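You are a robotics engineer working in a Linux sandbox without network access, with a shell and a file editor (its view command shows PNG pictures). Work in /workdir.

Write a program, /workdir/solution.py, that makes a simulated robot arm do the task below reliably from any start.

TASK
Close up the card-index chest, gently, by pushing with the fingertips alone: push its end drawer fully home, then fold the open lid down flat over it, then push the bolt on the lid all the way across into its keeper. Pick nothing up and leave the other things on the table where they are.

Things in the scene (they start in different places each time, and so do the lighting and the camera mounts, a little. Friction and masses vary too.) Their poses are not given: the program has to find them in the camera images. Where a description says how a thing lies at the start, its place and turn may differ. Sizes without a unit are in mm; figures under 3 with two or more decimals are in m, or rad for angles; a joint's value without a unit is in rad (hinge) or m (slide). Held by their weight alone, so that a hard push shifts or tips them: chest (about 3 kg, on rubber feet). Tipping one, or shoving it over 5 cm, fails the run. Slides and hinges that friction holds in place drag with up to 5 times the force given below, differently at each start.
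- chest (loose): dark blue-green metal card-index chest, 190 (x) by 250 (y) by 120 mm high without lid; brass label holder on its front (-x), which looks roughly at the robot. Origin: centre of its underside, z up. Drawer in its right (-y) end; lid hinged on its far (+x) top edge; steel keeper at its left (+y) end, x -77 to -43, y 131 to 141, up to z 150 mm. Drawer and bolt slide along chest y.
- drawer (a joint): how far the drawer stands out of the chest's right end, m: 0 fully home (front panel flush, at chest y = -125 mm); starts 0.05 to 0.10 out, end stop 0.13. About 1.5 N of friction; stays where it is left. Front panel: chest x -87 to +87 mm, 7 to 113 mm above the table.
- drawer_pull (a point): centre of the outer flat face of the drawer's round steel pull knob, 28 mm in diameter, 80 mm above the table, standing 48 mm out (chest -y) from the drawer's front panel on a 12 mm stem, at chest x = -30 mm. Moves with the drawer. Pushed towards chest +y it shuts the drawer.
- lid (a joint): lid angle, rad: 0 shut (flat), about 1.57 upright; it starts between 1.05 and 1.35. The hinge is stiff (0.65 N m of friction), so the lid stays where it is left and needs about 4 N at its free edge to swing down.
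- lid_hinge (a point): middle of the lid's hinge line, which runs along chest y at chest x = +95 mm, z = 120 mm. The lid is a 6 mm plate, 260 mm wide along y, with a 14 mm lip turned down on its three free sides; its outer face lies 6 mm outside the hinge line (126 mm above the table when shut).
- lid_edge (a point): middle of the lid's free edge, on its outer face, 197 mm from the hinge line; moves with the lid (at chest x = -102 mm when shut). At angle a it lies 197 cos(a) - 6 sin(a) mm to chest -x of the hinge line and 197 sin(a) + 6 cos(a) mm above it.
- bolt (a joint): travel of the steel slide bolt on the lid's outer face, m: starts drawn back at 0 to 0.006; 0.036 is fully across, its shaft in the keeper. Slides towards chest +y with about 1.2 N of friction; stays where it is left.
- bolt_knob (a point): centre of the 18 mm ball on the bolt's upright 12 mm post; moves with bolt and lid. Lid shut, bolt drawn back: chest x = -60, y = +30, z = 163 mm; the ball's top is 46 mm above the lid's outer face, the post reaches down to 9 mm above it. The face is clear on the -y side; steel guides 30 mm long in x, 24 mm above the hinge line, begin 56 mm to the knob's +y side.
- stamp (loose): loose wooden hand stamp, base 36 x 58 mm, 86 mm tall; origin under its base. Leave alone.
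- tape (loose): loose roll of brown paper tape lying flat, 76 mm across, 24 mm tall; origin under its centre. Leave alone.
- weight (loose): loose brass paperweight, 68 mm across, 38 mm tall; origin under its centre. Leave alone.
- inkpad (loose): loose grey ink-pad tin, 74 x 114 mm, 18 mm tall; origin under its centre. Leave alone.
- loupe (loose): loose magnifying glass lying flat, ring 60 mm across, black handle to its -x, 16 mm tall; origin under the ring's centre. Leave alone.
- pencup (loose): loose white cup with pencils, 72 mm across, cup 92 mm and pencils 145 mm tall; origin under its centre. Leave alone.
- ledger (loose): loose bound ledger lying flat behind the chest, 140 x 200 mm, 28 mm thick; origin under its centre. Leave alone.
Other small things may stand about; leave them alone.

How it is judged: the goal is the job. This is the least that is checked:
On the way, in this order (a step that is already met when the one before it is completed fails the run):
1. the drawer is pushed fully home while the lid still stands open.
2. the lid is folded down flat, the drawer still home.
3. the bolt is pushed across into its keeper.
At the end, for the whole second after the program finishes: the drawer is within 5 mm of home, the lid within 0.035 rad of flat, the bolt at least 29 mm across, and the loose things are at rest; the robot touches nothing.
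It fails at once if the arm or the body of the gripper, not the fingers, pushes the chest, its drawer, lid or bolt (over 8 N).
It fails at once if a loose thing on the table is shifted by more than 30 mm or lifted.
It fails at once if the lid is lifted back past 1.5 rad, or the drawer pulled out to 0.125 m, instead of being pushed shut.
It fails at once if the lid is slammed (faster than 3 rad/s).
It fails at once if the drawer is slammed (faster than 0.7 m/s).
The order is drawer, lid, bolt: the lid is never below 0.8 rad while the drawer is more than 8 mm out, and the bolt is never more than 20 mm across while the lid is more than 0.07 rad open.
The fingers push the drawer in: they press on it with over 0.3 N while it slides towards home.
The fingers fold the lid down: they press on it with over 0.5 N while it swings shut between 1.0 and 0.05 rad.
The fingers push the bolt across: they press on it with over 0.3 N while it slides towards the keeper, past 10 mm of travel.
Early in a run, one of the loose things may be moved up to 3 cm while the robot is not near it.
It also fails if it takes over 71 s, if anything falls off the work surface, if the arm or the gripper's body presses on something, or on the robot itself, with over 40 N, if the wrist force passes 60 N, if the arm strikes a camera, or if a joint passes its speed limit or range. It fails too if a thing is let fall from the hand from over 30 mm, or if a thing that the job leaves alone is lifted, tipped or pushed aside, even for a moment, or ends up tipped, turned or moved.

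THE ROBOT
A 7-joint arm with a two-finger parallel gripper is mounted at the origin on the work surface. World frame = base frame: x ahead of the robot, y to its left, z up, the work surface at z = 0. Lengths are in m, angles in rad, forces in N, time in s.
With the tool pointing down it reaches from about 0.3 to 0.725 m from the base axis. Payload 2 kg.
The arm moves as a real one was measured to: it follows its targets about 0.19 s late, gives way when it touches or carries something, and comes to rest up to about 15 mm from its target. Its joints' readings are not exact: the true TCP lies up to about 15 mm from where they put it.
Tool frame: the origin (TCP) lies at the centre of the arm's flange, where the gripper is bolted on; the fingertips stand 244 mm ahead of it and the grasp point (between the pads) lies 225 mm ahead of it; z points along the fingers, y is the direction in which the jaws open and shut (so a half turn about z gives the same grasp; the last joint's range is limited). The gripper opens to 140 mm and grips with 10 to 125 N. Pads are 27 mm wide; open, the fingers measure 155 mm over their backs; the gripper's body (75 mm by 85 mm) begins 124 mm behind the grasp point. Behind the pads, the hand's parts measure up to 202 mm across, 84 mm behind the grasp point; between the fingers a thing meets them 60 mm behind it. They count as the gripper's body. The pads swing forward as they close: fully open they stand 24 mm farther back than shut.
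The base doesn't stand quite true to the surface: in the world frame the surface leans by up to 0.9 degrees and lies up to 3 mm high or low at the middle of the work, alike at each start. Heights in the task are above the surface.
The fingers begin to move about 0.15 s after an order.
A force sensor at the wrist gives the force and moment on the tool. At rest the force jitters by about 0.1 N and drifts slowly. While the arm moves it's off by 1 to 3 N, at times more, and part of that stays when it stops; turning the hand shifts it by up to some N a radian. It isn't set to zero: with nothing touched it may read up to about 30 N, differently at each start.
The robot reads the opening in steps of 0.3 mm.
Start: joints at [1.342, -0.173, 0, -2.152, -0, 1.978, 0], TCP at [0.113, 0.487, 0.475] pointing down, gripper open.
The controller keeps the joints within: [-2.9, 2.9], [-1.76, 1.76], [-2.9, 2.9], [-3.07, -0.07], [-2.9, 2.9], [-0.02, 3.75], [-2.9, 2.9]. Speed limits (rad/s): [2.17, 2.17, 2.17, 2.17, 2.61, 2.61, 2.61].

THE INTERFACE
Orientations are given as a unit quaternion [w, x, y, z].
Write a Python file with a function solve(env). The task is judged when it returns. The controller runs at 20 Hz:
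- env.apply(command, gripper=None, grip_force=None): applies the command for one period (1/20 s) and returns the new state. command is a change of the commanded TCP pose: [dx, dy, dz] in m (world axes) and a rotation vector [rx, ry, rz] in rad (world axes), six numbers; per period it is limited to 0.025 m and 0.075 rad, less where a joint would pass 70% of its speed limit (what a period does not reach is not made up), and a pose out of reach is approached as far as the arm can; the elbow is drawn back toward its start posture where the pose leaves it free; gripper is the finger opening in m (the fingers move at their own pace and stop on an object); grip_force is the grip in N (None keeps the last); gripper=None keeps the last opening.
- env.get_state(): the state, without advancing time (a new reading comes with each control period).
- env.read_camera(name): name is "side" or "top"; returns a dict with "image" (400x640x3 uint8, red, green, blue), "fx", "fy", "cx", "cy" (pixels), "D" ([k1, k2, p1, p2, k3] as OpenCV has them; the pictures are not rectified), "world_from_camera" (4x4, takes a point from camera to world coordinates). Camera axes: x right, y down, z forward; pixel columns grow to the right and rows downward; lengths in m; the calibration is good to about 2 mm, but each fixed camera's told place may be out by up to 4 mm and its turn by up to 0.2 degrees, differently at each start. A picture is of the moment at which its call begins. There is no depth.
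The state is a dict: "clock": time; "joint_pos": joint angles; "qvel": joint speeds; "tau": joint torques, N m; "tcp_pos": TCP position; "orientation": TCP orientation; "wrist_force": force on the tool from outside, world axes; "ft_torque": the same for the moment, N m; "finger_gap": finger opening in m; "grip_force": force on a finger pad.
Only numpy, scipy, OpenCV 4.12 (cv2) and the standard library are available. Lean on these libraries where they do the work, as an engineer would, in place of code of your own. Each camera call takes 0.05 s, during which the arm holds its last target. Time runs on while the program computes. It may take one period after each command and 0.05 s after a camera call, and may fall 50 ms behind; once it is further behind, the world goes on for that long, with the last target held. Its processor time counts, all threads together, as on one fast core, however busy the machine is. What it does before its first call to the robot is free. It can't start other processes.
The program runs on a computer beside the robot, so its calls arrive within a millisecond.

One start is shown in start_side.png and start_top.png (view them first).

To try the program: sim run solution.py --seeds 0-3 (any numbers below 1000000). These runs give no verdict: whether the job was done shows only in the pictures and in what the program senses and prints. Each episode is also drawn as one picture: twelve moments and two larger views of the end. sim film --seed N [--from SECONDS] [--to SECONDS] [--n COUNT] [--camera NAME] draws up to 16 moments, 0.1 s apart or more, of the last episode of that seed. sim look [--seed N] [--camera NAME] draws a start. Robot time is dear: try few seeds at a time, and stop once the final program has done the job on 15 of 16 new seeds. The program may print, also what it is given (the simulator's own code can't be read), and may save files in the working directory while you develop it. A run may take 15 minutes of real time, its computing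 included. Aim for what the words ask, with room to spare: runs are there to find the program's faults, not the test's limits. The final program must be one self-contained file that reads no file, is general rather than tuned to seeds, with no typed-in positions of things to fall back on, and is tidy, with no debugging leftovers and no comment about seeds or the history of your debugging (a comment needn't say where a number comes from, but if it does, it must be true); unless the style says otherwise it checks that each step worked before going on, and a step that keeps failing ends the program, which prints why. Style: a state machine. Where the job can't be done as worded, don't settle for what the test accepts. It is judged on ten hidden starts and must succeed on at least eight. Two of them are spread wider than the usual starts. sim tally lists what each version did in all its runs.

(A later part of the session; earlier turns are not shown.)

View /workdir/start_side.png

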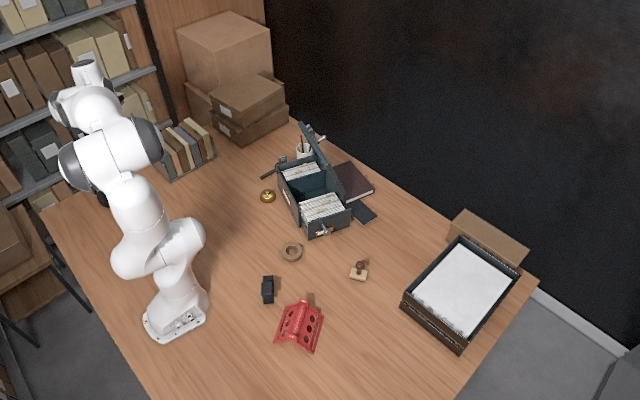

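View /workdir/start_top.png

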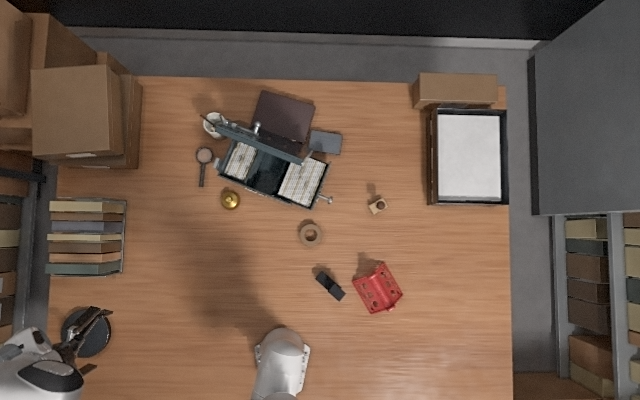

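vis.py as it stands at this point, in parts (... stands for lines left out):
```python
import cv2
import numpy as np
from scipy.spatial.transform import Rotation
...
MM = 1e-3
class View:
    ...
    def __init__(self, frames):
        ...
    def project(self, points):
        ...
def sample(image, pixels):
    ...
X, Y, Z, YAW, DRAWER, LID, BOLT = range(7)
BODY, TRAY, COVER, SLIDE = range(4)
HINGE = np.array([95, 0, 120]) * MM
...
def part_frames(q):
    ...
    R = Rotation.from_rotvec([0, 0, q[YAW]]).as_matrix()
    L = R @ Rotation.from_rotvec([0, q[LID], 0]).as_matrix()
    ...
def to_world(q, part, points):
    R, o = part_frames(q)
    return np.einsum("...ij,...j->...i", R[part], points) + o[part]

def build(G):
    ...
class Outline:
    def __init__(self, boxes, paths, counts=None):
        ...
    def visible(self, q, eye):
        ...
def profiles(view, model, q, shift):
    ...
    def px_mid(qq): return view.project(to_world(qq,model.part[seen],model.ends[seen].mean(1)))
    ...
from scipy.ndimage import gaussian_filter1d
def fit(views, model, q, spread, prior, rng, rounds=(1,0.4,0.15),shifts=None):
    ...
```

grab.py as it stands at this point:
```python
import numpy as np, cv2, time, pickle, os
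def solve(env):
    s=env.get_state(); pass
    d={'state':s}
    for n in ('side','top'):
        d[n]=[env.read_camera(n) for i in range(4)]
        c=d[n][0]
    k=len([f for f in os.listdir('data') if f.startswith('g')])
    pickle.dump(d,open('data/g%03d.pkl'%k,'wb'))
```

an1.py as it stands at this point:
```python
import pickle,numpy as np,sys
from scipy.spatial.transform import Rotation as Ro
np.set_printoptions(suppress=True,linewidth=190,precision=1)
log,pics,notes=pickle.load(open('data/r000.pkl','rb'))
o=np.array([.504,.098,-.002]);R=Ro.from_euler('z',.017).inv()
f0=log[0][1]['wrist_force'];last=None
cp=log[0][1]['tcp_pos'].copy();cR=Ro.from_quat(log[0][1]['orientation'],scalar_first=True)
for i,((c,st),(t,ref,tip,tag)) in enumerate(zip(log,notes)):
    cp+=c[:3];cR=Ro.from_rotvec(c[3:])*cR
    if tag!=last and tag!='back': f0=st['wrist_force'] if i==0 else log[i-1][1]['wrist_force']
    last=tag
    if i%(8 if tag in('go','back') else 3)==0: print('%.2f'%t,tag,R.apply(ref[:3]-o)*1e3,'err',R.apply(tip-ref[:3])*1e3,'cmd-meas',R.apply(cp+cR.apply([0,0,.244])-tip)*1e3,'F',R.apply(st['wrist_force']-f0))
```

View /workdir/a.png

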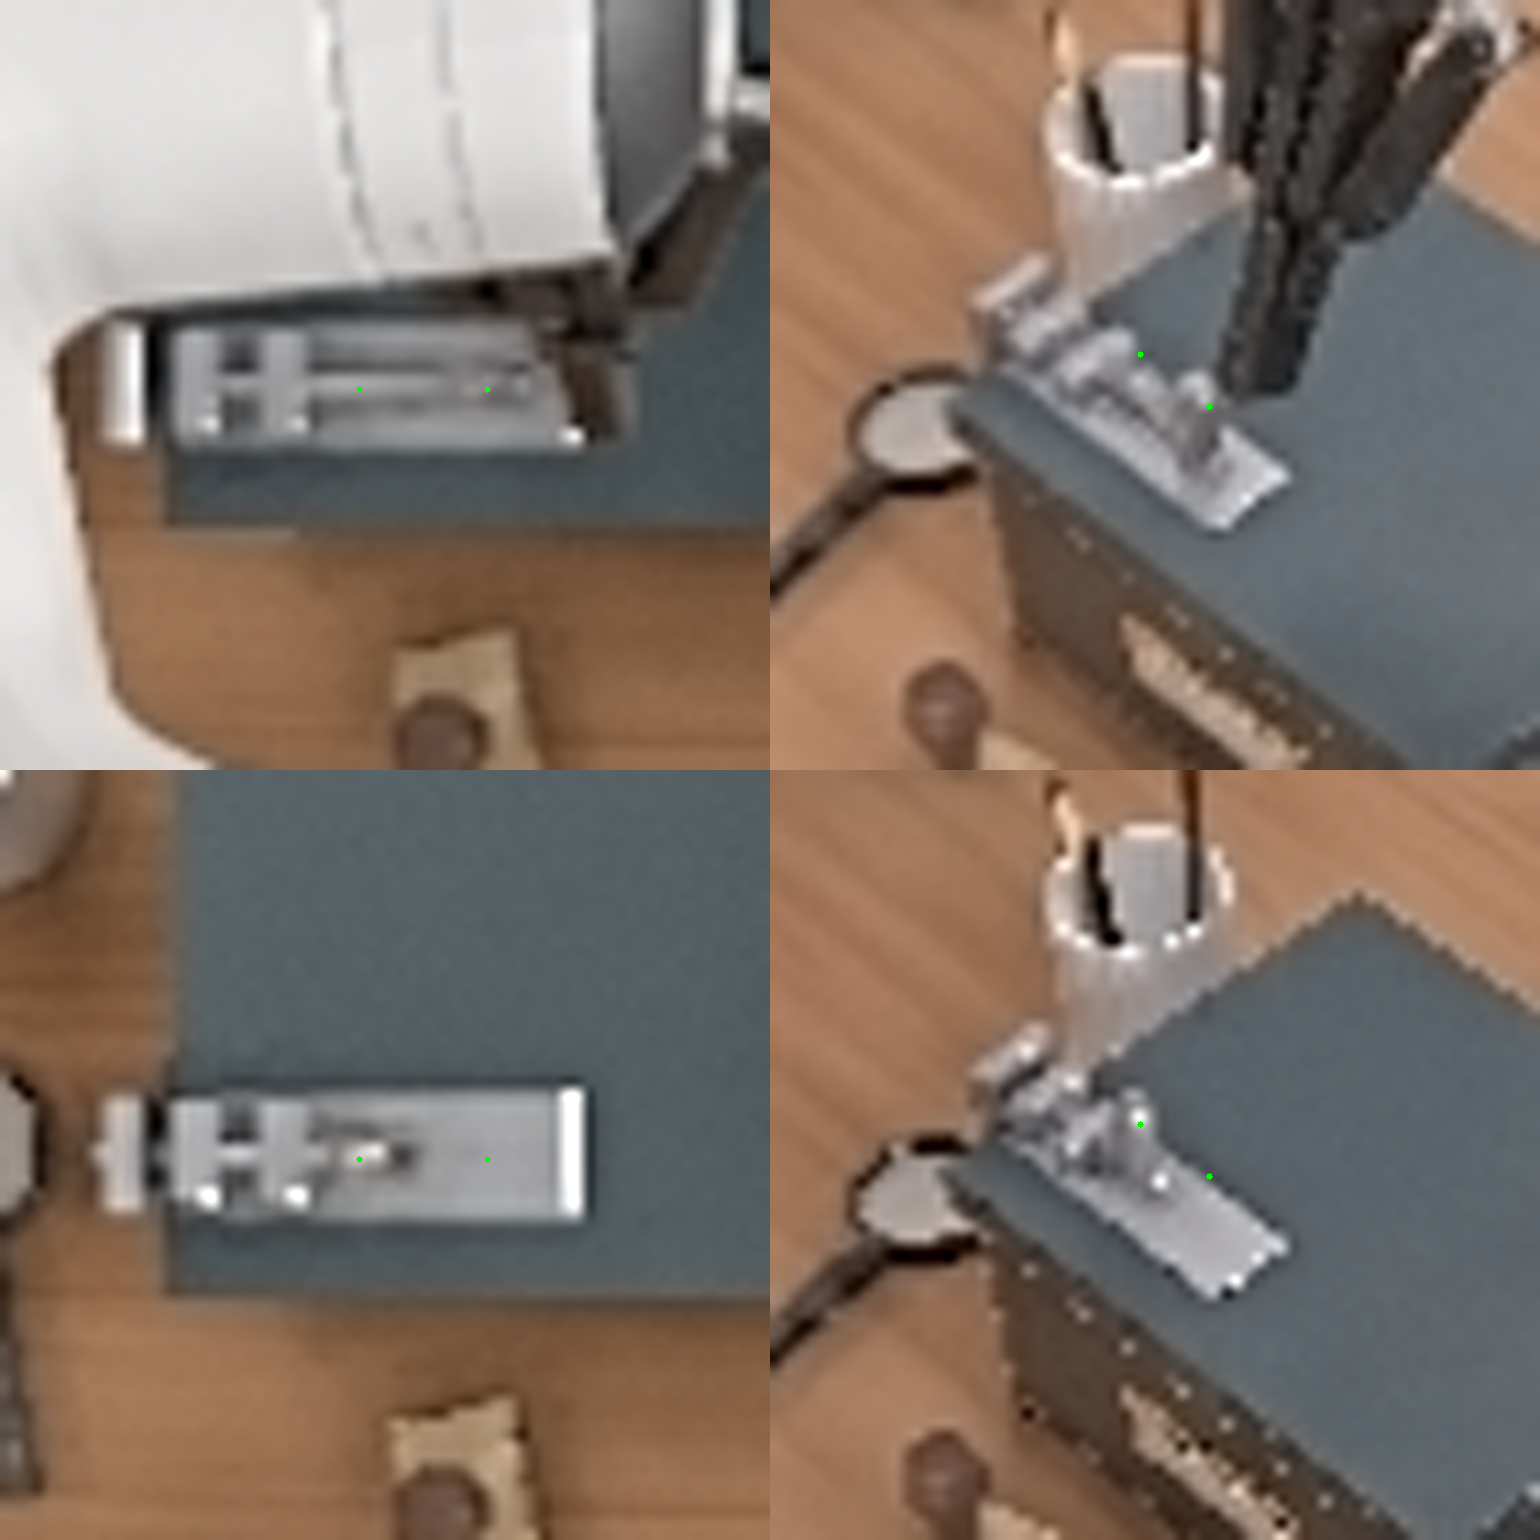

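```bash
cd /workdir; cat > solution.py <<'E'
"""Close the card-index chest with the shut fingertips: drawer, then lid, then bolt.

A wire model of the chest is fitted to both cameras' pictures. Each push ends on the
force of its end stop and is then checked in new pictures. The arm's own position is
only good to about 15 mm, so every contact is chosen to forgive that much.

Geometry tables are in mm in the chest's frame; everything else is in m, rad, N and s.
"""
from collections import deque
from enum import Enum, auto

import cv2
import numpy as np
from scipy.ndimage import gaussian_filter1d, map_coordinates
from scipy.optimize import minimize
from scipy.spatial.transform import Rotation

cv2.setNumThreads(1)

MM = 1e-3
PERIOD = 0.05


class StepFailed(Exception):
    """A step did not do what it should; the message says why."""


# ---------------------------------------------------------------- the chest's model

# A chest estimate is a vector: these six, then each camera's offset in pixels.
X, Y, Z, YAW, DRAWER, LID = range(6)
BODY, TRAY, COVER = range(3)
HINGE = np.array([95, 0, 120])

# Solids that can hide an edge: part, low corner, high corner.
SOLIDS = [
    (BODY, (-95, -125, 4), (-92, 125, 120)),        # walls and floor
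    (BODY, (92, -125, 4), (95, 125, 120)),
    (BODY, (-95, 122, 4), (95, 125, 120)),
    (BODY, (-95, -125, 4), (95, 125, 7)),
    (BODY, (-74, 42, 7), (74, 112, 99)),            # cards in the chest
    (TRAY, (-87, -125, 7), (87, -120, 113)),        # drawer: panel, box, cards
    (TRAY, (-84, -122, 7), (84, 10, 70)),
    (TRAY, (-75, -113, 7), (75, -5, 101)),
    (COVER, (-102, -130, 120), (95, 130, 126)),     # lid: plate and lips
    (COVER, (-102, -130, 106), (-99, 130, 126)),
    (COVER, (-102, -130, 106), (95, -127, 126)),
    (COVER, (-102, 127, 106), (95, 130, 126)),
]
# Edges that show in the pictures: part, polyline.
OUTLINES = [
    (BODY, [(-95, 125, 120), (-95, -125, 120), (-95, -125, 4), (-95, 125, 4),
            (-95, 125, 120), (95, 125, 120)]),
    (BODY, [(95, -125, 120), (95, -125, 4)]),
    (BODY, [(-74, 42, 99), (-74, 112, 99), (74, 112, 99), (74, 42, 99), (-74, 42, 99)]),
    (TRAY, [(-75, -113, 101), (-75, -5, 101), (75, -5, 101), (75, -113, 101), (-75, -113, 101)]),
    (TRAY, [(-87, -125, 7), (87, -125, 7), (87, -125, 113), (-87, -125, 113), (-87, -125, 7)]),
    (COVER, [(95, -130, 126), (-102, -130, 126), (-102, 130, 126), (95, 130, 126),
             (95, -130, 126)]),
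    (COVER, [(95, -130, 106), (-102, -130, 106), (-102, 130, 106), (95, 130, 106)]),
]


def cut_outlines(length=35):
    """The outlines as short pieces: each one's part and its two ends."""
    parts, ends = [], []
    for part, corners in OUTLINES:
        for a, b in zip(corners, corners[1:]):
            count = round(np.linalg.norm(np.subtract(a, b)) / length)
            cuts = np.linspace(a, b, count + 1)
            ends += zip(cuts, cuts[1:])
            parts += [part] * count
    return np.array(parts), np.array(ends)


EDGE_PART, EDGE_ENDS = cut_outlines()
SOLID_PART, SOLID_LOW, SOLID_HIGH = map(np.array, zip(*SOLIDS))


def part_frames(chest):
    """Rotations and origins, in the world, of the body, the drawer and the lid."""
    body = Rotation.from_rotvec([0, 0, chest[YAW]]).as_matrix()
    lid = body @ Rotation.from_rotvec([0, chest[LID], 0]).as_matrix()
    origin = chest[:3]
    return (np.array([body, body, lid]),
            np.array([origin, origin - body[:, 1] * chest[DRAWER],
                      origin + (body - lid) @ HINGE * MM]))


def to_world(chest, points, part=BODY):
    """World places of points given in mm as they lie on the closed chest."""
    turns, origins = part_frames(chest)
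    return np.einsum("...ij,...j->...i", turns[part], np.multiply(points, MM)) + origins[part]


def chest_axes(chest):
    """The chest's x, y and z directions in the world, as rows."""
    return part_frames(chest)[0][BODY].T


# ---------------------------------------------------------------- vision

PROFILE = np.arange(-12, 12.1, 0.5)     # pixels across an edge
ARM_RADIUS = 0.085
MIN_FIT = 0.42


def sample(image, pixels):
    return cv2.remap(image, pixels.astype(np.float32), None, cv2.INTER_LINEAR,
                     borderMode=cv2.BORDER_REPLICATE)


class View:
    """One camera's picture, its calibration, and where the arm stood when it was taken."""

    def __init__(self, frames, arm_points):
        cam = frames[0]
        self.rgb = np.mean([frame["image"] for frame in frames], axis=0, dtype=np.float32)
        self.matrix = np.array([[cam["fx"], 0, cam["cx"]], [0, cam["fy"], cam["cy"]], [0, 0, 1]])
        self.distortion = np.asarray(cam["D"], float)
        pose = np.asarray(cam["world_from_camera"])
        self.turn, self.eye = pose[:3, :3], pose[:3, 3]
        self.arm_points = arm_points

    def project(self, points):
        local = ((points - self.eye) @ self.turn).reshape(-1, 3)
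        pixels, _ = cv2.projectPoints(local, np.zeros(3), np.zeros(3), self.matrix, self.distortion)
        return pixels.reshape(*points.shape[:-1], 2)

    def behind_arm(self, points):
        rays = points - self.eye
        rays /= np.linalg.norm(rays, axis=1, keepdims=True)
        miss = np.linalg.norm(np.cross(rays[:, None], self.arm_points - self.eye), axis=2)
        return miss.min(axis=1) < ARM_RADIUS

    def behind_chest(self, points, chest):
        turns, origins = (f[SOLID_PART] for f in part_frames(chest))
        start = np.einsum("sji,nsj->nsi", turns, points[:, None] - origins) / MM
        ray = np.einsum("sji,sj->si", turns, self.eye - origins) / MM - start + 1e-6
        cuts = np.array([SOLID_LOW + 0.2 - start, SOLID_HIGH - 0.2 - start]) / ray
        enter, leave = cuts.min(axis=0).max(axis=2), cuts.max(axis=0).min(axis=2)
        return ((enter < leave) & (leave > 0)).any(axis=1)


def search_table(top, yaws, cell=0.005, half=58):
    """Rough pose of the open chest: two white card stacks in a dark box on wood."""
    xs, ys = np.arange(-0.05, 1.05, cell), np.arange(-0.7, 0.85, cell)
    plane = np.stack(np.meshgrid(xs, ys, [0.105], indexing="ij"), axis=-1)[:, :, 0]
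    red, _, blue = cv2.split(sample(cv2.GaussianBlur(top.rgb, (0, 0), 0.8), top.project(plane)))
    warmth = (red - blue) / (red + blue + 4)
    table = np.s_[half:-half, half:-half]
    light = blue / np.median(blue[table])
    wood = np.clip((warmth / np.median(warmth[table]) - 0.35) / 0.4, 0, 1)
    white = np.clip((light - 1) / 0.5, 0, 1) * (1 - wood)
    dark = np.clip((1.1 - light) / 0.4, 0, 1) * (1 - wood)
    classes = np.dstack([wood, white, dark]) - 0.5

    u, v = np.mgrid[-half:half + 1, -half:half + 1] * cell / MM
    found = []
    for yaw in yaws:
        x, y = np.cos(yaw) * u + np.sin(yaw) * v, np.cos(yaw) * v - np.sin(yaw) * u
        for out in (55, 75, 95):
            template = np.zeros((*u.shape, 3), np.float32)
            for x0, x1, y0, y1, weights in [
                (-125, 40, -160 - out, 160, (1, 0, 0)),         # table around the chest
                (-95, 95, -125 - out, 125, (-1, 0, 0)),
                (-75, 0, -113 - out, -5 - out, (-1, 2, 0)),     # cards not under the lid
                (-75, 75, -113 - out, -135, (-1, 2, 0)),
                (-74, 0, 45, 112, (-1, 2, 0)),
                (-80, 0, 5 - out, 35, (-1, -1, 1)),             # the gap between them
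            ]:
                template[(x > x0) & (x < x1) & (y > y0) & (y < y1)] = weights
            _, score, _, (j, i) = cv2.minMaxLoc(cv2.matchTemplate(classes, template, cv2.TM_CCORR))
            found.append((score / np.abs(template).sum(), xs[i + half], ys[j + half], yaw, out * MM))
    return max(found)[1:]


def edge_evidence(view, index, chest):
    """Edge strength across each visible piece of outline, and how the estimate moves it."""
    offset = slice(6 + 2 * index, 8 + 2 * index)
    ends = to_world(chest, EDGE_ENDS, EDGE_PART[:, None])
    pixels = view.project(ends) + chest[offset]
    along = pixels[:, 1] - pixels[:, 0]
    length = np.linalg.norm(along, axis=1)
    middle = ends.mean(axis=1)
    seen = (length > 3) & ~view.behind_arm(middle) & ~view.behind_chest(middle, chest)
    if not seen.any():
        return np.empty((0, len(PROFILE))), np.empty((0, len(chest)))
    normal = along[seen, ::-1] * [1, -1] / length[seen, None]

    stations = np.linspace(pixels[seen, 0], pixels[seen, 1], 9)[1:-1]
    colour = np.mean([sample(view.rgb, s[:, None] + PROFILE[:, None] * normal[:, None])
                      for s in stations], axis=0)
    slope = 2 * gaussian_filter1d(colour, 1.6, axis=1, order=1)
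    slope /= gaussian_filter1d(colour, 8, axis=1) + 12
    strength = np.hypot(slope.mean(axis=2), 2 * (slope[..., 0] - slope[..., 2]))

    centres, base = EDGE_ENDS[seen].mean(axis=1), view.project(middle[seen])
    jacobian = np.zeros((len(normal), len(chest)))
    jacobian[:, offset] = normal
    for k, nudge in enumerate(1e-4 * np.eye(6, len(chest))):
        moved = view.project(to_world(chest + nudge, centres, EDGE_PART[seen]))
        jacobian[:, k] = ((moved - base) * normal).sum(axis=1) / 1e-4
    return strength / (strength + 0.1), jacobian


def fit_edges(views, guess, blurs):
    """Slide the model onto the pictures' edges. Returns the mean edge strength and estimate."""
    leeway = np.array([0.03, 0.03, 0.002, 0.2, 0.04, 0.5, 0.7, 0.7, 0.7, 0.7])
    pixel = np.array([0.003, 0.003, 0.003, 0.03, 0.005, 0.03, 1, 1, 1, 1])
    expected = guess * [1, 1, 0, 1, 1, 1, 0, 0, 0, 0]
    chest = guess
    for blur in blurs:
        strength, jacobian = map(np.vstack, zip(*(
            edge_evidence(view, index, chest) for index, view in enumerate(views))))
        if len(strength) < 20:
            raise StepFailed("too little of the chest is in view")
        value, slope = (gaussian_filter1d(strength, 2 * blur, axis=1, order=n) for n in (0, 1))
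        rows = np.arange(len(strength))

        def cost(step):
            at = [rows, 2 * (jacobian @ (step * pixel) - PROFILE[0])]
            gain, rate = (map_coordinates(f, at, order=1, mode="nearest") for f in (value, slope))
            stray = (chest + step * pixel - expected) / leeway
            return (0.1 * stray @ stray - gain.sum(),
                    (0.2 * stray / leeway - 2 * rate @ jacobian) * pixel)

        best = minimize(cost, np.zeros(len(chest)), jac=True, method="L-BFGS-B",
                        bounds=[(-4, 4)] * len(chest), options={"maxfun": 30})
        chest = chest + best.x * pixel
    return -best.fun / len(rows), chest


def fit_chest(views, guess, joint, values):
    """Best fit from a guess, trying several starting values of one joint."""
    starts = np.tile(guess, (len(values), 1))
    starts[:, joint] = values
    fits = [fit_edges(views, start, (1.5, 1.0, 0.5)) for start in starts]
    score, chest = fit_edges(views, max(fits, key=lambda fit: fit[0])[1], (0.5,))
    if score < MIN_FIT:
        raise StepFailed(f"the chest's outline does not match the pictures (fit {score:.2f})")
    return chest


def find_open_chest(views, yaws):
    guess = np.zeros(10)
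    guess[[X, Y, YAW, DRAWER]] = search_table(views[0], yaws)
    return fit_chest(views, guess, LID, [1.05, 1.15, 1.25, 1.35])


def bolt_travel(views, chest):
    """The bolt's travel, from the length of bare base plate behind its tail."""
    ys = np.arange(10, 76)
    strip = to_world(chest, np.stack(np.meshgrid(np.arange(-70, -49), ys, [131]), axis=-1)[:, :, 0])
    busy = np.zeros(len(ys))
    for index, view in enumerate(views):
        if not view.behind_arm(strip[:, 10]).any():
            grey = sample(view.rgb, view.project(strip) + chest[6 + 2 * index:8 + 2 * index]).mean(axis=2)
            busy += grey.std(axis=1) / grey.mean()
    tail = ys[np.argmin(np.cumsum(busy - busy.mean()))]
    return (tail - 16) * MM


# ---------------------------------------------------------------- the arm

# A pose is a vector: the fingertips' place (3), the heading of the tool's x axis,
# and how far the fingers point away from straight down along world x and y (2).
FINGER_LENGTH = 0.244
PAD_HALF_WIDTH = 13.5   # mm
LINKS = [(0, 0.333, 0), (0, 0, -1), (0, 0.316, 1), (0.0825, 0, 1),     # a, d, quarter turns
         (-0.0825, 0.384, -1), (0, 0, 1), (0.088, 0.107, 1)]
GAIN = 0.09             # share of the tracking error trimmed out per period
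MAX_LAG = 0.010         # a push waits for the fingers when they fall this far behind
BUMP_FORCE = 14


def attitude(pose):
    lean = Rotation.from_rotvec([pose[5], -pose[4], 0])
    return lean * Rotation.from_euler("ZX", [pose[3], np.pi])


def within_reach(pose):
    """Whether the wrist is neither stretched out nor folded against the shoulder."""
    finger = attitude(pose).apply([0, 0, 1])
    wrist = pose[:3] - (FINGER_LENGTH + LINKS[6][1]) * finger
    outward = np.cross(finger, np.cross(wrist * [1, 1, 0], finger))
    wrist -= LINKS[6][0] * outward / np.linalg.norm(outward)
    span = np.linalg.norm(wrist - [0, 0, LINKS[0][1]])
    return 0.29 < span < 0.665 and np.hypot(*wrist[:2]) > 0.16


def cylindrical(pose):
    return np.r_[np.hypot(*pose[:2]), np.arctan2(pose[1], pose[0]), pose[2:]]


def cartesian(pose):
    return np.r_[pose[0] * np.cos(pose[1]), pose[0] * np.sin(pose[1]), pose[2:]]


class Arm:
    """Fingertip servo that trims out the arm's sag and stiction, allowing for its delay."""

    def __init__(self, env):
        self.env = env
        self.read(env.get_state())
        side = self.turn.apply([1, 0, 0])
        self.goal = np.r_[self.tip, np.arctan2(side[1], side[0]), 0, 0]
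        self.trail = deque([self.goal] * 4, maxlen=4)
        self.trim, self.turn_trim = np.zeros(3), Rotation.identity()
        self.sent = self.state["tcp_pos"], self.turn

    def read(self, state):
        self.state = state
        self.turn = Rotation.from_quat(state["orientation"], scalar_first=True)
        self.tip = state["tcp_pos"] + self.turn.apply([0, 0, FINGER_LENGTH])
        self.force = np.asarray(state["wrist_force"])

    @property
    def lag(self):
        """From the fingertips to where they should be by now."""
        return self.trail[0][:3] - self.tip

    def step(self, goal, trim=None):
        """One period towards goal. A given trim replaces the servo's own."""
        self.trim = self.trim + GAIN * self.lag if trim is None else trim
        twist = (attitude(self.trail[0]) * self.turn.inv()).as_rotvec()
        self.turn_trim = Rotation.from_rotvec(GAIN * twist) * self.turn_trim
        turn = self.turn_trim * attitude(goal)
        flange = goal[:3] + self.trim - turn.apply([0, 0, FINGER_LENGTH])
        command = np.r_[flange - self.sent[0], (turn * self.sent[1].inv()).as_rotvec()]
        self.read(self.env.apply(command, gripper=0.0, grip_force=40))
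        self.sent, self.goal = (flange, turn), goal
        self.trail.append(goal)

    def move(self, goal, speed=0.3, within=0.015, guarded=False):
        """Swing smoothly about the base to goal; if guarded, back out on touching anything."""
        start, zero, trim = self.goal, self.force, self.trim
        change = np.abs(goal - start)
        seconds = max(np.linalg.norm(change[:3]) / speed, np.linalg.norm(change[3:]) / 0.85, 0.4)
        a, b = cylindrical(start), cylindrical(goal)
        for t in np.linspace(0, 1, int(seconds / PERIOD) + 1)[1:]:
            self.step(cartesian(a + (b - a) * t * t * (3 - 2 * t)))
            if guarded and np.linalg.norm(self.force - zero) > BUMP_FORCE:
                self.release(trim)
                self.move(start)
                raise StepFailed("the hand met something on its way down")
        for _ in range(16):
            if np.linalg.norm(goal[:3] - self.tip) < within:
                break
            self.step(goal)

    def tare(self):
        """The force reading with nothing touched."""
        readings = []
        for _ in range(6):
            self.step(self.goal)
            readings.append(self.force)
        return np.mean(readings[2:], axis=0)

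    def release(self, trim):
        """Take the load off where the fingers stand, going back to the trim of free air."""
        here = np.r_[self.tip, self.goal[3:]]
        loaded = self.goal[:3] + self.trim - self.tip
        self.trail.extend([here] * 4)
        for eased in np.linspace(loaded, trim, 7)[1:]:
            self.step(here, eased)

    def slide(self, direction, distance, speed, limit):
        """Push along a line until the force reaches limit, then let go and draw back."""
        zero, start, trim = self.tare(), self.goal, self.trim
        travel, stopped = 0.0, False
        for _ in range(int((distance / speed + 4) / PERIOD)):
            stopped = (zero - self.force) @ direction > limit
            if stopped or travel >= distance:
                break
            if self.lag @ direction < MAX_LAG:
                travel += speed * PERIOD
            self.step(start + np.r_[travel * direction, 0, 0, 0])
        reached = self.tip
        self.release(trim)
        self.move(start + np.r_[((reached - start[:3]) @ direction - 0.02) * direction, 0, 0, 0])
        return stopped, reached

    def skeleton(self):
        """Points along the arm from base to hand, to tell what it hides."""
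        turn, joints = Rotation.identity(), [np.zeros(3)]
        for (a, d, quarters), angle in zip(LINKS, self.state["joint_pos"]):
            along = turn.apply([a, 0, 0])
            turn = turn * Rotation.from_euler("XZ", [quarters * np.pi / 2, angle])
            joints.append(joints[-1] + along + turn.apply([0, 0, d]))
        joints.append(self.tip - self.turn.apply([0, 0, ARM_RADIUS]))
        return np.linspace(joints[:-1], joints[1:], 6).reshape(-1, 3)

    def look(self):
        """Top and side views, each the mean of two frames."""
        points = self.skeleton()
        return [View([self.env.read_camera(name) for _ in range(2)], points)
                for name in ("top", "side")]


# ---------------------------------------------------------------- the job

ATTEMPTS = 3
CLEAR = 375             # mm: fingertips above the open lid
DRAWER_FORCE = 12       # above the stiffest drawer's drag, below what shifts the chest
BOLT_FORCE = 10
LID_SEAT_FORCE = 6      # on top of the hinge's drag
LID_MAX_FORCE = 30
LID_RADIUS = 168        # mm from the hinge: the pads reach over the free edge


class State(Enum):
    FIND_CHEST = auto()
    REACH_DRAWER = auto()
    PUSH_DRAWER = auto()
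    CHECK_DRAWER = auto()
    FOLD_LID = auto()
    CHECK_LID = auto()
    PUSH_BOLT = auto()
    CHECK_BOLT = auto()
    DONE = auto()


class Job:
    """One method for each state; it returns, or raises StepFailed."""

    def __init__(self, env):
        self.arm = Arm(env)
        self.chest = None
        self.failures = dict.fromkeys(State, 0)
        self.stopped = False        # whether the last push ended against a stop
        self.height_error = 0.0     # mm: the arm's reading less the truth, felt on the lid

    def run(self):
        table = {   # state: action, next state, state to try again from
            State.FIND_CHEST: (self.find_chest, State.REACH_DRAWER, State.FIND_CHEST),
            State.REACH_DRAWER: (self.reach_drawer, State.PUSH_DRAWER, State.REACH_DRAWER),
            State.PUSH_DRAWER: (self.push_drawer, State.CHECK_DRAWER, State.REACH_DRAWER),
            State.CHECK_DRAWER: (self.check_drawer, State.FOLD_LID, State.PUSH_DRAWER),
            State.FOLD_LID: (self.fold_lid, State.CHECK_LID, State.CHECK_LID),
            State.CHECK_LID: (self.check_lid, State.PUSH_BOLT, State.FOLD_LID),
            State.PUSH_BOLT: (self.push_bolt, State.CHECK_BOLT, State.CHECK_BOLT),
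            State.CHECK_BOLT: (self.check_bolt, State.DONE, State.PUSH_BOLT),
        }
        state = State.FIND_CHEST
        while state is not State.DONE:
            action, onward, again = table[state]
            try:
                action()
                state = onward
            except StepFailed as why:
                self.say(f"{state.name} failed: {why}")
                self.failures[state] += 1
                if self.failures[state] == ATTEMPTS:
                    self.say(f"giving up: {state.name} failed {ATTEMPTS} times")
                    return
                state = again
        self.say("the chest is closed and bolted")

    def say(self, text):
        print(f"{self.arm.state['clock']:5.1f} s  {text}")

    # Poses

    def pose(self, place, heading=0.0, lean=(0.0, 0.0)):
        """A pose from a place (mm), heading and lean in the chest's frame."""
        return np.r_[to_world(self.chest, place), self.chest[YAW] + heading,
                     lean @ chest_axes(self.chest)[:2, :2]]

    def eased(self, pose):
        """The pose, leaning more or less along chest x if the arm's reach needs that."""
        forward = np.r_[0, 0, 0, 0, chest_axes(self.chest)[0, :2]]
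        extras = sorted(np.arange(-0.3, 0.6, 0.05), key=abs)
        return next((pose + e * forward for e in extras if within_reach(pose + e * forward)), pose)

    def above(self, pose):
        return self.eased(np.r_[pose[:2], CLEAR * MM, pose[3:]])

    def drawer_pose(self, height):
        """Off the front panel, beside the pull, the hand leaning away from the lid."""
        y = -125 - self.chest[DRAWER] / MM - 45
        pose = self.eased(self.pose((40, y, 170), -np.pi / 2, (0.15, 0.45)))
        pose[2] = self.chest[Z] + height * MM
        return pose

    def lid_pose(self, angle):
        """The pads' edge on the lid at this angle, beside the bolt."""
        lean = np.clip(0.42 * angle, 0, 0.5)
        touch = HINGE + Rotation.from_rotvec([0, angle, 0]).apply([-LID_RADIUS, -35, 6])
        return self.pose(touch + PAD_HALF_WIDTH * np.array([np.cos(lean), 0, np.sin(lean)]),
                         lean=(lean, 0))

    def stand_aside(self):
        """Rise and swing left, out of both cameras' way."""
        bearing = min(np.arctan2(self.chest[Y], self.chest[X]) + 0.65, 1.3)
        self.arm.move(self.above(self.arm.goal), within=0.05)
        self.arm.move(cartesian([0.42, bearing, CLEAR * MM, bearing, 0, 0]), within=0.03)

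    # States

    def find_chest(self):
        self.chest = find_open_chest(self.arm.look(), np.radians(np.arange(-60, 76, 5)))

    def reach_drawer(self):
        """Hover by the drawer and look again, in case the chest was moved meanwhile."""
        hover = self.drawer_pose(170)
        if np.linalg.norm(hover[:3] - self.arm.tip) > 0.1:
            self.arm.move(self.above(self.arm.goal), within=0.05)
            self.arm.move(self.above(hover), speed=0.35, within=0.04)
        self.arm.move(hover, guarded=True)
        self.chest = find_open_chest(self.arm.look(), self.chest[YAW] + np.linspace(-0.2, 0.2, 5))
        self.say(f"chest at x {self.chest[X]:.3f}, y {self.chest[Y]:.3f}, turned {self.chest[YAW]:.2f}; "
                 f"drawer {self.chest[DRAWER] / MM:.0f} mm out, lid at {self.chest[LID]:.2f} rad")

    def push_drawer(self):
        self.arm.move(self.drawer_pose(170))
        self.arm.move(self.drawer_pose(75), speed=0.1, within=0.006, guarded=True)
        self.stopped, _ = self.arm.slide(chest_axes(self.chest)[1], self.chest[DRAWER] + 0.07, 0.035,
                                         DRAWER_FORCE + 2 * self.failures[State.CHECK_DRAWER])
        self.arm.move(self.arm.goal + [0, 0, 0.095, 0, 0, 0], within=0.03)

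    def check_drawer(self):
        self.arm.move(self.drawer_pose(170))
        self.chest = fit_chest(self.arm.look(), self.chest, DRAWER,
                               np.arange(0, self.chest[DRAWER] + 0.02, 0.02).tolist() or [0])
        out = self.chest[DRAWER] / MM
        if out > (7 if self.stopped else 3):
            raise StepFailed(f"the drawer is still {out:.0f} mm out")
        self.say(f"drawer home (seen at {out:.1f} mm)")

    def fold_lid(self):
        angle = max(self.chest[LID], 0) + 0.25
        start = self.lid_pose(angle)
        self.stopped = False
        self.arm.move(self.above(self.arm.goal), within=0.03)
        self.arm.move(self.above(start))
        self.arm.move(start, speed=0.1, within=0.005, guarded=True)
        self.swing_lid(angle)

    def swing_lid(self, angle):
        """Follow the lid's arc down until it seats.

        A stiff lid pushed square-on while upright could tip the chest, so the force is
        steered down towards the hinge, as far as the pads' place on the lid allows.
        """
        arm = self.arm
        zero, trim = arm.tare(), arm.trim
        load = np.zeros(3)      # lead over the path: closing, along the hinge, towards it
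        drags = []
        for _ in range(int(18 / PERIOD)):
            sin, cos = np.sin(angle), np.cos(angle)
            axes = np.array([[-sin, 0, -cos], [0, 1, 0], [cos, 0, -sin]]) @ chest_axes(self.chest)
            lag, force = axes @ arm.lag, axes @ (zero - arm.force)
            if 0.15 < angle < 0.4 and force[0] > 1:
                drags.append(force[0])
            seated = np.median(drags) + LID_SEAT_FORCE if len(drags) > 10 else LID_MAX_FORCE - 5
            self.stopped = angle < 0.15 and force[0] > seated
            if self.stopped or force[0] > LID_MAX_FORCE or angle < -0.25:
                break
            slant = np.tan(np.clip(angle - 0.55, 0, 0.7))
            slack = np.clip(0.002 * (force[0] - 1.5), 0, 0.010)
            lag[2] = np.clip(0.0015 * (slant * force[0] - force[2]), lag[2] - slack, lag[2] + slack)
            load += GAIN * lag
            if lag[0] < MAX_LAG:
                angle -= PERIOD * np.interp(angle, [0.1, 0.3, 0.8, 1.1], [0.14, 0.3, 0.3, 0.18])
            arm.step(self.lid_pose(angle), trim + (load + [0, 0, slant * max(load[0], 0)]) @ axes)
        self.height_error = (arm.tip[2] - self.chest[Z]) / MM - 126
        arm.release(trim)
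        arm.move(arm.goal - np.r_[0.03 * axes[0], 0, 0, 0], within=0.02)

    def check_lid(self):
        self.stand_aside()
        angles = [0, 0.1] if self.stopped else np.arange(0, 1.4, 0.12)
        self.chest = fit_chest(self.arm.look(), self.chest, LID, angles)
        if not self.stopped or self.chest[LID] > 0.07:
            raise StepFailed(f"the lid did not seat (seen at {self.chest[LID]:.2f} rad)")
        self.say(f"lid flat (seen at {self.chest[LID]:.3f} rad)")

    def push_bolt(self):
        """Sweep a pad's back across, slanted so that it spans a wide stretch of chest x."""
        aim = -60 + (0, 12, -12)[self.failures[State.CHECK_BOLT]]
        for lean in (-0.45, 0.45):
            start = self.pose((aim + 13 * np.tan(lean), -20, 143 + self.height_error), lean=(lean, 0))
            over = start + [0, 0, 0.07, 0, 0, 0]
            if within_reach(over):
                break
        self.stopped = False
        self.arm.move(over)
        self.arm.move(start, speed=0.07, within=0.003, guarded=True)
        self.stopped, _ = self.arm.slide(chest_axes(self.chest)[1], 0.105, 0.028,
                                         BOLT_FORCE + 1.5 * self.failures[State.CHECK_BOLT])

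    def check_bolt(self):
        self.stand_aside()
        views = self.arm.look()
        self.chest = fit_chest(views, self.chest, LID, [0])
        travel = bolt_travel(views, self.chest) / MM
        if not self.stopped or travel < 25:
            raise StepFailed(f"the bolt did not reach its stop (seen at {travel:.0f} mm)")
        self.say(f"bolt across (seen at {travel:.0f} mm)")


def solve(env):
    Job(env).run()
E
cat > t3.py <<'E'
import pickle,time,glob,numpy as np,solution as S
np.set_printoptions(suppress=True,linewidth=160,precision=3)
class E:
    def __init__(s,st): s.st=st
    def get_state(s): return s.st
old=np.load('fits.npy')
for i in range(12):
    d=pickle.load(open('data/g%03d.pkl'%i,'rb')); sk=S.Arm(E(d['state'])).skeleton()
    V=[S.View(d[n][:2],sk) for n in('top','side')]; t=time.process_time()
    c=S.find_open_chest(V,np.radians(np.arange(-60,76,5))); t=time.process_time()-t
    print(i,c,(c-old[i])[:6],round(S.fit_edges(V,c,(.5,))[0],2),round(t,2))
log,pics,notes=pickle.load(open('data/r000.pkl','rb'))
def views(k): 
    sk=S.Arm(E(pics[k][2])).skeleton(); return [S.View([pics[k+j][1],pics[k+j+1][1]],sk) for j in (0,2)]
c=S.find_open_chest(views(4),np.linspace(-.2,.2,5));print(c)
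c=S.fit_chest(views(12),c,4,np.arange(0,.1,.02));print(c,S.fit_edges(views(12),c,(.5,))[0])
V=views(len(pics)-4);c=S.fit_chest(V,c,5,np.arange(0,1.4,.12));print(c,S.fit_edges(V,c,(.5,))[0],S.bolt_travel(V,c))
E
OMP_NUM_THREADS=1 python3 t3.py
```

```text
0 [ 0.424  0.179 -0.002  0.641  0.084  1.24  -1.07   0.117  1.077  1.687] [-0.001 -0.     0.001  0.008 -0.004  0.009] 0.62 1.24
1 [ 0.541  0.024 -0.002 -0.415  0.081  1.217 -0.202 -0.926 -0.264  1.402] [ 0.003  0.    -0.    -0.016  0.    -0.011] 0.64 1.22
2 [ 0.503  0.097 -0.     0.014  0.087  1.256  0.198 -0.268 -0.348  0.317] [-0.001 -0.     0.001  0.011 -0.005  0.013] 0.63 1.23
3 [ 0.498  0.096 -0.002  0.047  0.077  1.146 -0.118 -0.388 -0.179  0.797] [-0.001 -0.002  0.004 -0.    -0.002  0.004] 0.6 1.03
4 [ 0.611  0.108 -0.001  0.074  0.066  1.12   0.422 -0.149  0.091  0.503] [-0.001  0.     0.001  0.002  0.     0.004] 0.61 0.76
5 [ 0.582  0.022 -0.002  0.273  0.056  1.249 -0.369 -0.256  0.053  1.032] [-0.001  0.     0.002  0.009 -0.002  0.005] 0.61 0.75
6 [ 0.527  0.116 -0.001 -0.264  0.068  1.215  0.152  0.208  0.326  0.134] [-0.003 -0.001  0.003  0.     0.     0.014] 0.63 0.86
7 [ 0.49   0.23  -0.001  0.016  0.08   1.125  0.159 -0.506 -0.46   0.684] [-0.002 -0.003  0.004  0.002 -0.003  0.011] 0.61 0.72
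8 [ 0.513 -0.02  -0.002  0.193  0.086  1.126  0.302 -1.276 -1.231  1.365] [-0.002  0.     0.002  0.01  -0.002  0.01 ] 0.58 0.73
9 [ 0.396  0.255 -0.002  0.597  0.064  1.093 -0.676 -0.377  0.259  1.648] [-0.001 -0.001  0.001 -0.005 -0.001  0.012] 0.57 0.71
10 [ 0.508 -0.018 -0.001 -0.306  0.059  1.111  0.358 -0.532 -0.674  0.304] [ 0.002 -0.001  0.001 -0.017 -0.002 -0.005] 0.55 0.83
11 [ 0.488  0.144 -0.     0.056  0.069  1.111  0.07   0.175  0.226  0.055] [-0.002 -0.001  0.002  0.003  0.002  0.01 ] 0.59 0.71
[ 0.504  0.096  0.     0.012  0.087  1.251  0.009 -0.366 -0.515  0.217]
[ 0.503  0.097  0.     0.013 -0.004  1.258  0.453 -0.213 -0.449 -0.073] 0.6117436054619214
[ 0.506  0.097 -0.     0.016 -0.005  0.014  0.333 -0.427 -0.648  0.048] 0.621087354790952 0.039
```

```bash
cd /workdir; cat > t4.py <<'E'
import numpy as np, solution as S, kin, sys
from scipy.spatial.transform import Rotation as Ro
from multiprocessing import Pool
lo=np.array([-2.9,-1.76,-2.9,-3.07,-2.9,-.02,-2.9]);hi=np.array([2.9,1.76,2.9,-.07,2.9,3.75,2.9])
class E:
    def __init__(s): s.q=kin.q0.copy(); s.p,s.R=kin.fk(s.q)[:2]; s.Q=[s.q]*4; s.err=0; s.t=0; s.job=None; s.clear=1
    def get_state(s):
        q=s.Q[-4];p,R=kin.fk(q)[:2]; F=np.zeros(3)
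        if s.job:
            c=s.job.chest; tip=S.chest_axes(c)@(p+.244*R[:,2]-c[:3])
            if s.mode=='d' and tip[2]<.11: F=-S.chest_axes(c)[1]*max(0,tip[1]+.137)*2000
            if s.mode=='l': F[2]=max(0,.126-tip[2])*4000
            if s.mode=='b' and tip[2]<.17: F=-S.chest_axes(c)[1]*max(0,tip[1]-.05)*2000
            if s.mode=='d':
                pts=np.array([[x,y,z] for z,w,h in ((.16,.02,.065),(.12,.02,.065),(.1,.038,.043),(0,.045,.045)) for x in(-w,w) for y in (-h,0,h)])
                P=(p+pts@R.T-c[:3])@S.chest_axes(c).T
                d=np.linalg.norm(np.maximum(np.abs(P-[0,0,.16])-[.102,.13,.165],0),axis=1).min(); s.clear=min(s.clear,d)
        return dict(clock=s.t,joint_pos=q,tcp_pos=p,orientation=Ro.from_matrix(R).as_quat(scalar_first=True),wrist_force=F)
    def apply(s,c,**k):
        s.p=s.p+c[:3]; s.R=Ro.from_rotvec(c[3:]).as_matrix()@s.R; q=s.q.copy()
        for i in range(3):
            p,Rc,P,Z=kin.fk(q);J=np.vstack([np.cross(Z,p-P).T,Z.T]);e=np.r_[s.p-p,Ro.from_matrix(s.R@Rc.T).as_rotvec()]
            Ji=J.T@np.linalg.inv(J@J.T+1e-4*np.eye(6)); n=np.zeros(7);n[2]=-q[2]; q+=Ji@e+0.03*(n-Ji@J@n)
        s.err=max(s.err,np.linalg.norm(e)); s.q=q; s.Q.append(q); s.t+=.05; return s.get_state()
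def one(a):
    r,b,rel=a; e=E(); j=S.Job(e); e.job=j; e.mode='d'
    j.chest=np.r_[r*np.cos(b),r*np.sin(b),0,b+rel,.1,1.3,0,0,0,0]
    h=j.drawer_pose(170); j.arm.move(j.above(j.arm.goal),within=.05); j.arm.move(j.above(h),speed=.35,within=.04); j.arm.move(h)
    j.push_drawer(); j.chest[4]=0; j.arm.move(j.drawer_pose(170)); j.arm.move(j.above(j.arm.goal)); e.mode='l'; j.fold_lid(); j.stand_aside(); j.height_error=0;e.mode='b'; j.push_bolt(); j.stand_aside()
    Q=np.array(e.Q); return a,round(e.t,1),'ikerr %.3f'%e.err,'margin',np.minimum(Q-lo,hi-Q).min(0).round(2),'q4max %.2f'%Q[:,3].max(),'v',(np.abs(np.diff(Q,axis=0)).max(0)*20).round(1),'clear %.3f'%e.clear
for r in Pool(4).map(one,[(r,b,rel) for r in(.42,.54,.65) for b in(-.15,.6) for rel in(-.55,0,.45)]): print(*r)
E
OMP_NUM_THREADS=1 python3 t4.py
```

```text
multiprocessing.pool.RemoteTraceback: 
"""
Traceback (most recent call last):
  File "/workdir/t4.py", line 29, in one
    j.push_drawer(); j.chest[4]=0; j.arm.move(j.drawer_pose(170)); j.arm.move(j.above(j.arm.goal)); e.mode='l'; j.fold_lid(); j.stand_aside(); j.height_error=0;e.mode='b'; j.push_bolt(); j.stand_aside()
    ~~~~~~~~~~~~~^^
  File "/workdir/solution.py", line 517, in push_drawer
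    self.arm.move(self.drawer_pose(75), speed=0.1, within=0.006, guarded=True)
    ~~~~~~~~~~~~~^^^^^^^^^^^^^^^^^^^^^^^^^^^^^^^^^^^^^^^^^^^^^^^^^^^^^^^^^^^^^
  File "/workdir/solution.py", line 346, in move
    raise StepFailed("the hand met something on its way down")
solution.StepFailed: the hand met something on its way down
"""

The above exception was the direct cause of the following exception:

Traceback (most recent call last):
  File "/workdir/t4.py", line 31, in <module>
    for r in Pool(4).map(one,[(r,b,rel) for r in(.42,.54,.65) for b in(-.15,.6) for rel in(-.55,0,.45)]): print(*r)
             ~~~~~~~~~~~^^^^^^^^^^^^^^^^^^^^^^^^^^^^^^^^^^^^^^^^^^^^^^^^^^^^^^^^^^^^^^^^^^^^^^^^^^^^^^^^
solution.StepFailed: the hand met something on its way down
```

```bash
cd /workdir; python3 - <<'E'
s=open('t4.py').read()
s=s.replace("for r in Pool(4).map(one,","def safe(a):\n    try: return one(a)\n    except Exception as x: return a,x\nfor r in Pool(4).map(safe,")
s=s.replace("for b in(-.15,.6) for rel in(-.55,0,.45)","for b in(.1,) for rel in(-.55,-.25,0,.25,.45)").replace("(.42,.54,.65)","(.42,.54,.61,.66)")
open('t4.py','w').write(s)
E
OMP_NUM_THREADS=1 python3 t4.py
```

```text
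(0.42, 0.1, -0.55) 35.8 ikerr 0.000 margin [1.56 0.94 2.45 0.26 2.08 1.24 1.63] q4max -1.73 v [0.7 0.8 0.3 1.2 0.7 1.2 0.8] clear 0.011
(0.42, 0.1, -0.25) 34.4 ikerr 0.000 margin [1.56 0.93 2.42 0.29 2.21 1.19 1.86] q4max -1.71 v [0.7 0.7 0.5 1.2 0.4 1.2 0.8] clear 0.011
(0.42, 0.1, 0) 33.7 ikerr 0.000 margin [1.56 0.96 2.44 0.31 2.31 1.17 2.01] q4max -1.51 v [0.8 0.6 0.5 1.2 0.3 1.2 0.9] clear 0.011
(0.42, 0.1, 0.25) 33.4 ikerr 0.000 margin [1.56 1.02 2.43 0.34 2.35 1.18 2.13] q4max -1.27 v [0.9 0.6 0.5 1.2 0.4 1.2 1. ] clear 0.011
(0.42, 0.1, 0.45) 33.3 ikerr 0.000 margin [1.56 1.08 2.38 0.39 2.16 1.2  2.06] q4max -1.30 v [1.  0.6 0.5 1.2 0.6 1.2 1.1] clear 0.011
(0.54, 0.1, -0.55) 35.7 ikerr 0.000 margin [1.56 1.29 2.49 0.57 2.08 1.21 1.49] q4max -1.33 v [0.6 0.7 0.4 1.2 0.7 1.2 0.8] clear 0.011
(0.54, 0.1, -0.25) 34.4 ikerr 0.000 margin [1.56 1.33 2.48 0.61 2.22 1.19 1.72] q4max -1.32 v [0.7 0.9 0.5 1.2 0.5 1.2 0.8] clear 0.011
(0.54, 0.1, 0) 33.9 ikerr 0.000 margin [1.56 1.23 2.47 0.63 2.29 1.12 1.87] q4max -1.26 v [0.8 1.2 0.5 1.4 0.5 1.2 0.9] clear 0.011
(0.54, 0.1, 0.25) 33.7 ikerr 0.000 margin [1.56 1.03 2.43 0.67 2.08 1.14 2.09] q4max -1.23 v [1.  1.  0.4 1.2 0.7 1.2 1. ] clear 0.009
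(0.54, 0.1, 0.45) 33.7 ikerr 0.000 margin [1.56 0.96 2.36 0.73 1.81 1.12 2.08] q4max -1.25 v [1.1 1.1 0.5 1.9 1.2 1.2 1.3] clear 0.004
(0.61, 0.1, -0.55) 35.7 ikerr 0.000 margin [1.56 1.17 2.52 0.76 2.12 1.21 1.42] q4max -1.26 v [0.6 0.9 0.4 1.2 0.6 1.2 0.7] clear 0.011
(0.61, 0.1, -0.25) 34.4 ikerr 0.000 margin [1.56 1.19 2.51 0.82 2.25 1.21 1.65] q4max -1.29 v [0.8 1.2 0.5 1.2 0.5 1.2 0.8] clear 0.011
(0.61, 0.1, 0) 34.2 ikerr 0.000 margin [1.56 1.08 2.48 0.84 2.17 1.19 1.86] q4max -1.26 v [0.8 1.1 0.4 1.2 0.6 1.2 0.9] clear 0.010
(0.61, 0.1, 0.25) 34.1 ikerr 0.000 margin [1.56 0.97 2.43 0.89 1.89 1.25 2.18] q4max -1.27 v [1.  1.1 0.4 1.6 1.  1.2 1. ] clear 0.005
(0.61, 0.1, 0.45) the hand met something on its way down
(0.66, 0.1, -0.55) 35.8 ikerr 0.000 margin [1.56 1.33 2.53 0.69 2.16 1.11 1.37] q4max -1.44 v [0.6 0.6 0.2 1.2 0.6 1.2 1. ] clear 0.011
(0.66, 0.1, -0.25) 34.9 ikerr 0.000 margin [1.56 1.21 2.53 0.59 2.28 0.93 1.59] q4max -1.28 v [0.7 0.7 0.3 1.2 0.5 1.2 0.8] clear 0.011
(0.66, 0.1, 0) 34.6 ikerr 0.000 margin [1.56 1.02 2.5  0.58 2.09 0.88 1.92] q4max -1.27 v [0.9 0.7 0.4 1.2 0.7 1.2 0.9] clear 0.008
(0.66, 0.1, 0.25) 34.5 ikerr 0.000 margin [1.56 0.89 2.44 0.56 1.74 0.91 2.21] q4max -1.22 v [1.1 0.7 0.5 1.5 1.3 1.2 1.2] clear 0.002
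(0.66, 0.1, 0.45) the hand met something on its way down
```

```bash
cd /workdir; python3 - <<'E'
s=open('solution.py').read()
def rep(a,b,n=1):
    global s
    assert s.count(a)>=1,a
    s=s.replace(a,b)
rep('''def within_reach(pose):
    """Whether the wrist is neither stretched out nor folded against the shoulder."""''','''def strain(pose):
    """How far (m) the wrist is too stretched out, or too folded in, for comfort; else 0."""''')
rep("return 0.29 < span < 0.665 and np.hypot(*wrist[:2]) > 0.16","return max(0, 0.29 - span, span - 0.67, 0.16 - np.hypot(*wrist[:2]))")
rep('''        extras = sorted(np.arange(-0.3, 0.6, 0.05), key=abs)
        return next((pose + e * forward for e in extras if within_reach(pose + e * forward)), pose)''','''        extras = sorted(np.arange(-0.3, 0.46, 0.05), key=abs)
        return min((pose + extra * forward for extra in extras), key=strain)''')
rep("if within_reach(over):","if strain(over) == 0:")
rep('''        return self.eased(np.r_[pose[:2], CLEAR * MM, pose[3:]])''','''        """A pose at travelling height over this one, drawn in if it is out of reach."""
        high = self.eased(np.r_[pose[:2], CLEAR * MM, pose[3:]])
        high[:3] -= 2 * strain(high) * chest_axes(self.chest)[0] * (np.hypot(*high[:2]) > 0.5)
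        return high''')
rep('''        pose = self.eased(self.pose((40, y, 170), -np.pi / 2, (0.15, 0.45)))
''','''        pose = self.eased(self.pose((43, y, HOVER), -np.pi / 2, (0.15, 0.55)))
        pose[3] += np.prod(chest_axes(self.chest)[:2, :2] @ pose[4:]) / 2    # jaws along the panel
''')
rep("drawer_pose(170)","drawer_pose(HOVER)")
rep("drawer_pose(75)","drawer_pose(76)")
rep("DRAWER_FORCE = 12 ","HOVER = 155             # mm: fingertips above the drawer\nDRAWER_FORCE = 12 ")
rep("self.arm.goal + [0, 0, 0.095, 0, 0, 0]","self.arm.goal + [0, 0, 0.08, 0, 0, 0]")
rep('''        reached = self.tip
        self.release(trim)
        self.move(start + np.r_[((reached - start[:3]) @ direction - 0.02) * direction, 0, 0, 0])
        return stopped, reached''','''        self.release(trim)
        self.move(self.goal - np.r_[0.025 * direction, 0, 0, 0])
        return stopped''')
rep('''        self.stopped, _ = self.arm.slide(chest_axes(self.chest)[1], self.chest[DRAWER] + 0.07, 0.035,
                                         DRAWER_FORCE''','''        self.stopped = self.arm.slide(chest_axes(self.chest)[1], self.chest[DRAWER] + 0.07, 0.035,
                                      DRAWER_FORCE''')
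rep('''        self.stopped, _ = self.arm.slide(chest_axes(self.chest)[1], 0.105, 0.028,
                                         BOLT''','''        self.stopped = self.arm.slide(chest_axes(self.chest)[1], 0.105, 0.028,
                                      BOLT''')
rep('''Push along a line until the force reaches limit, then let go and draw back."""''','''Push along a line, then draw back. Returns whether the force reached limit."""''')
open('solution.py','w').write(s)
E
sed -i 's/drawer_pose(170)/drawer_pose(S.HOVER)/g; s/(.16,.02,.065)/(.16,.02,.03)/' t4.py
python3 -c "
import solution as S,numpy as np
for sg in (1,-1): print(S.attitude([0,0,0,-np.pi/2+sg*.6*.55/2,.6,.55]).as_matrix().round(2))"
OMP_NUM_THREADS=1 python3 t4.py
```

```text
[[ 0.29 -0.79  0.54]
 [-0.87  0.01  0.49]
 [-0.4  -0.61 -0.69]]
[[ 0.02 -0.84  0.54]
 [-0.82  0.29  0.49]
 [-0.57 -0.45 -0.69]]
(0.42, 0.1, -0.55) 35.6 ikerr 0.000 margin [1.56 0.94 2.39 0.29 1.99 1.24 1.76] q4max -1.74 v [0.7 0.7 0.3 1.2 0.6 1.2 0.8] clear 0.021
(0.42, 0.1, -0.25) 34.2 ikerr 0.000 margin [1.56 0.93 2.38 0.29 2.15 1.19 1.95] q4max -1.72 v [0.7 0.6 0.5 1.2 0.4 1.2 0.8] clear 0.021
(0.42, 0.1, 0) 33.5 ikerr 0.000 margin [1.56 0.96 2.4  0.31 2.26 1.17 2.08] q4max -1.41 v [0.8 0.5 0.5 1.2 0.4 1.2 0.9] clear 0.021
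(0.42, 0.1, 0.25) 33.3 ikerr 0.000 margin [1.56 1.02 2.4  0.34 2.24 1.18 2.18] q4max -1.21 v [1.  0.6 0.5 1.2 0.5 1.2 1. ] clear 0.021
(0.42, 0.1, 0.45) 33.1 ikerr 0.000 margin [1.56 1.04 2.35 0.39 2.06 1.2  2.06] q4max -1.22 v [1.1 0.7 0.5 1.2 0.7 1.2 1.1] clear 0.021
(0.54, 0.1, -0.55) 35.6 ikerr 0.000 margin [1.56 1.26 2.45 0.59 1.95 1.18 1.62] q4max -1.27 v [0.6 0.7 0.4 1.2 0.7 1.2 0.7] clear 0.021
(0.54, 0.1, -0.25) 34.3 ikerr 0.000 margin [1.56 1.33 2.45 0.61 2.14 1.13 1.82] q4max -1.24 v [0.8 0.9 0.5 1.2 0.6 1.2 0.8] clear 0.021
(0.54, 0.1, 0) 33.7 ikerr 0.000 margin [1.56 1.14 2.44 0.63 2.19 1.12 1.93] q4max -1.23 v [0.9 1.2 0.5 1.4 0.6 1.2 0.9] clear 0.021
(0.54, 0.1, 0.25) 33.5 ikerr 0.000 margin [1.56 0.98 2.39 0.67 1.97 1.07 2.17] q4max -1.20 v [1.1 1.2 0.4 1.4 0.8 1.2 1. ] clear 0.020
(0.54, 0.1, 0.45) 33.4 ikerr 0.000 margin [1.56 0.85 2.31 0.73 1.71 1.11 2.08] q4max -1.11 v [1.3 1.  0.6 1.8 1.2 1.2 1.7] clear 0.018
(0.61, 0.1, -0.55) 35.5 ikerr 0.000 margin [1.56 1.17 2.48 0.79 1.98 1.28 1.55] q4max -1.27 v [0.6 0.9 0.4 1.2 0.8 1.2 0.7] clear 0.021
(0.61, 0.1, -0.25) 34.3 ikerr 0.000 margin [1.56 1.19 2.49 0.82 2.16 1.21 1.74] q4max -1.22 v [0.8 1.2 0.5 1.2 0.6 1.2 0.8] clear 0.021
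(0.61, 0.1, 0) 34.0 ikerr 0.000 margin [1.56 0.99 2.46 0.84 2.08 1.19 1.96] q4max -1.22 v [0.9 1.1 0.4 1.2 0.7 1.2 0.9] clear 0.021
(0.61, 0.1, 0.25) 33.9 ikerr 0.000 margin [1.56 0.88 2.39 0.89 1.78 1.25 2.3 ] q4max -1.17 v [1.1 1.1 0.4 1.5 1.2 1.2 1.3] clear 0.019
(0.61, 0.1, 0.45) the hand met something on its way down
(0.66, 0.1, -0.55) 35.6 ikerr 0.000 margin [1.56 1.33 2.5  0.69 2.02 1.11 1.5 ] q4max -1.44 v [0.6 0.6 0.3 1.2 0.8 1.2 1. ] clear 0.021
(0.66, 0.1, -0.25) 34.7 ikerr 0.000 margin [1.56 1.14 2.51 0.59 2.19 0.93 1.67] q4max -1.23 v [0.8 0.7 0.3 1.2 0.6 1.2 0.8] clear 0.021
(0.66, 0.1, 0) 34.4 ikerr 0.000 margin [1.56 0.96 2.47 0.58 2.   0.88 1.98] q4max -1.21 v [0.9 0.8 0.4 1.5 0.8 1.2 1. ] clear 0.020
(0.66, 0.1, 0.25) 34.2 ikerr 0.000 margin [1.56 0.72 2.39 0.56 1.63 0.91 2.21] q4max -0.92 v [1.2 0.8 0.5 1.2 1.5 1.2 0.8] clear 0.018
(0.66, 0.1, 0.45) the hand met something on its way down
```

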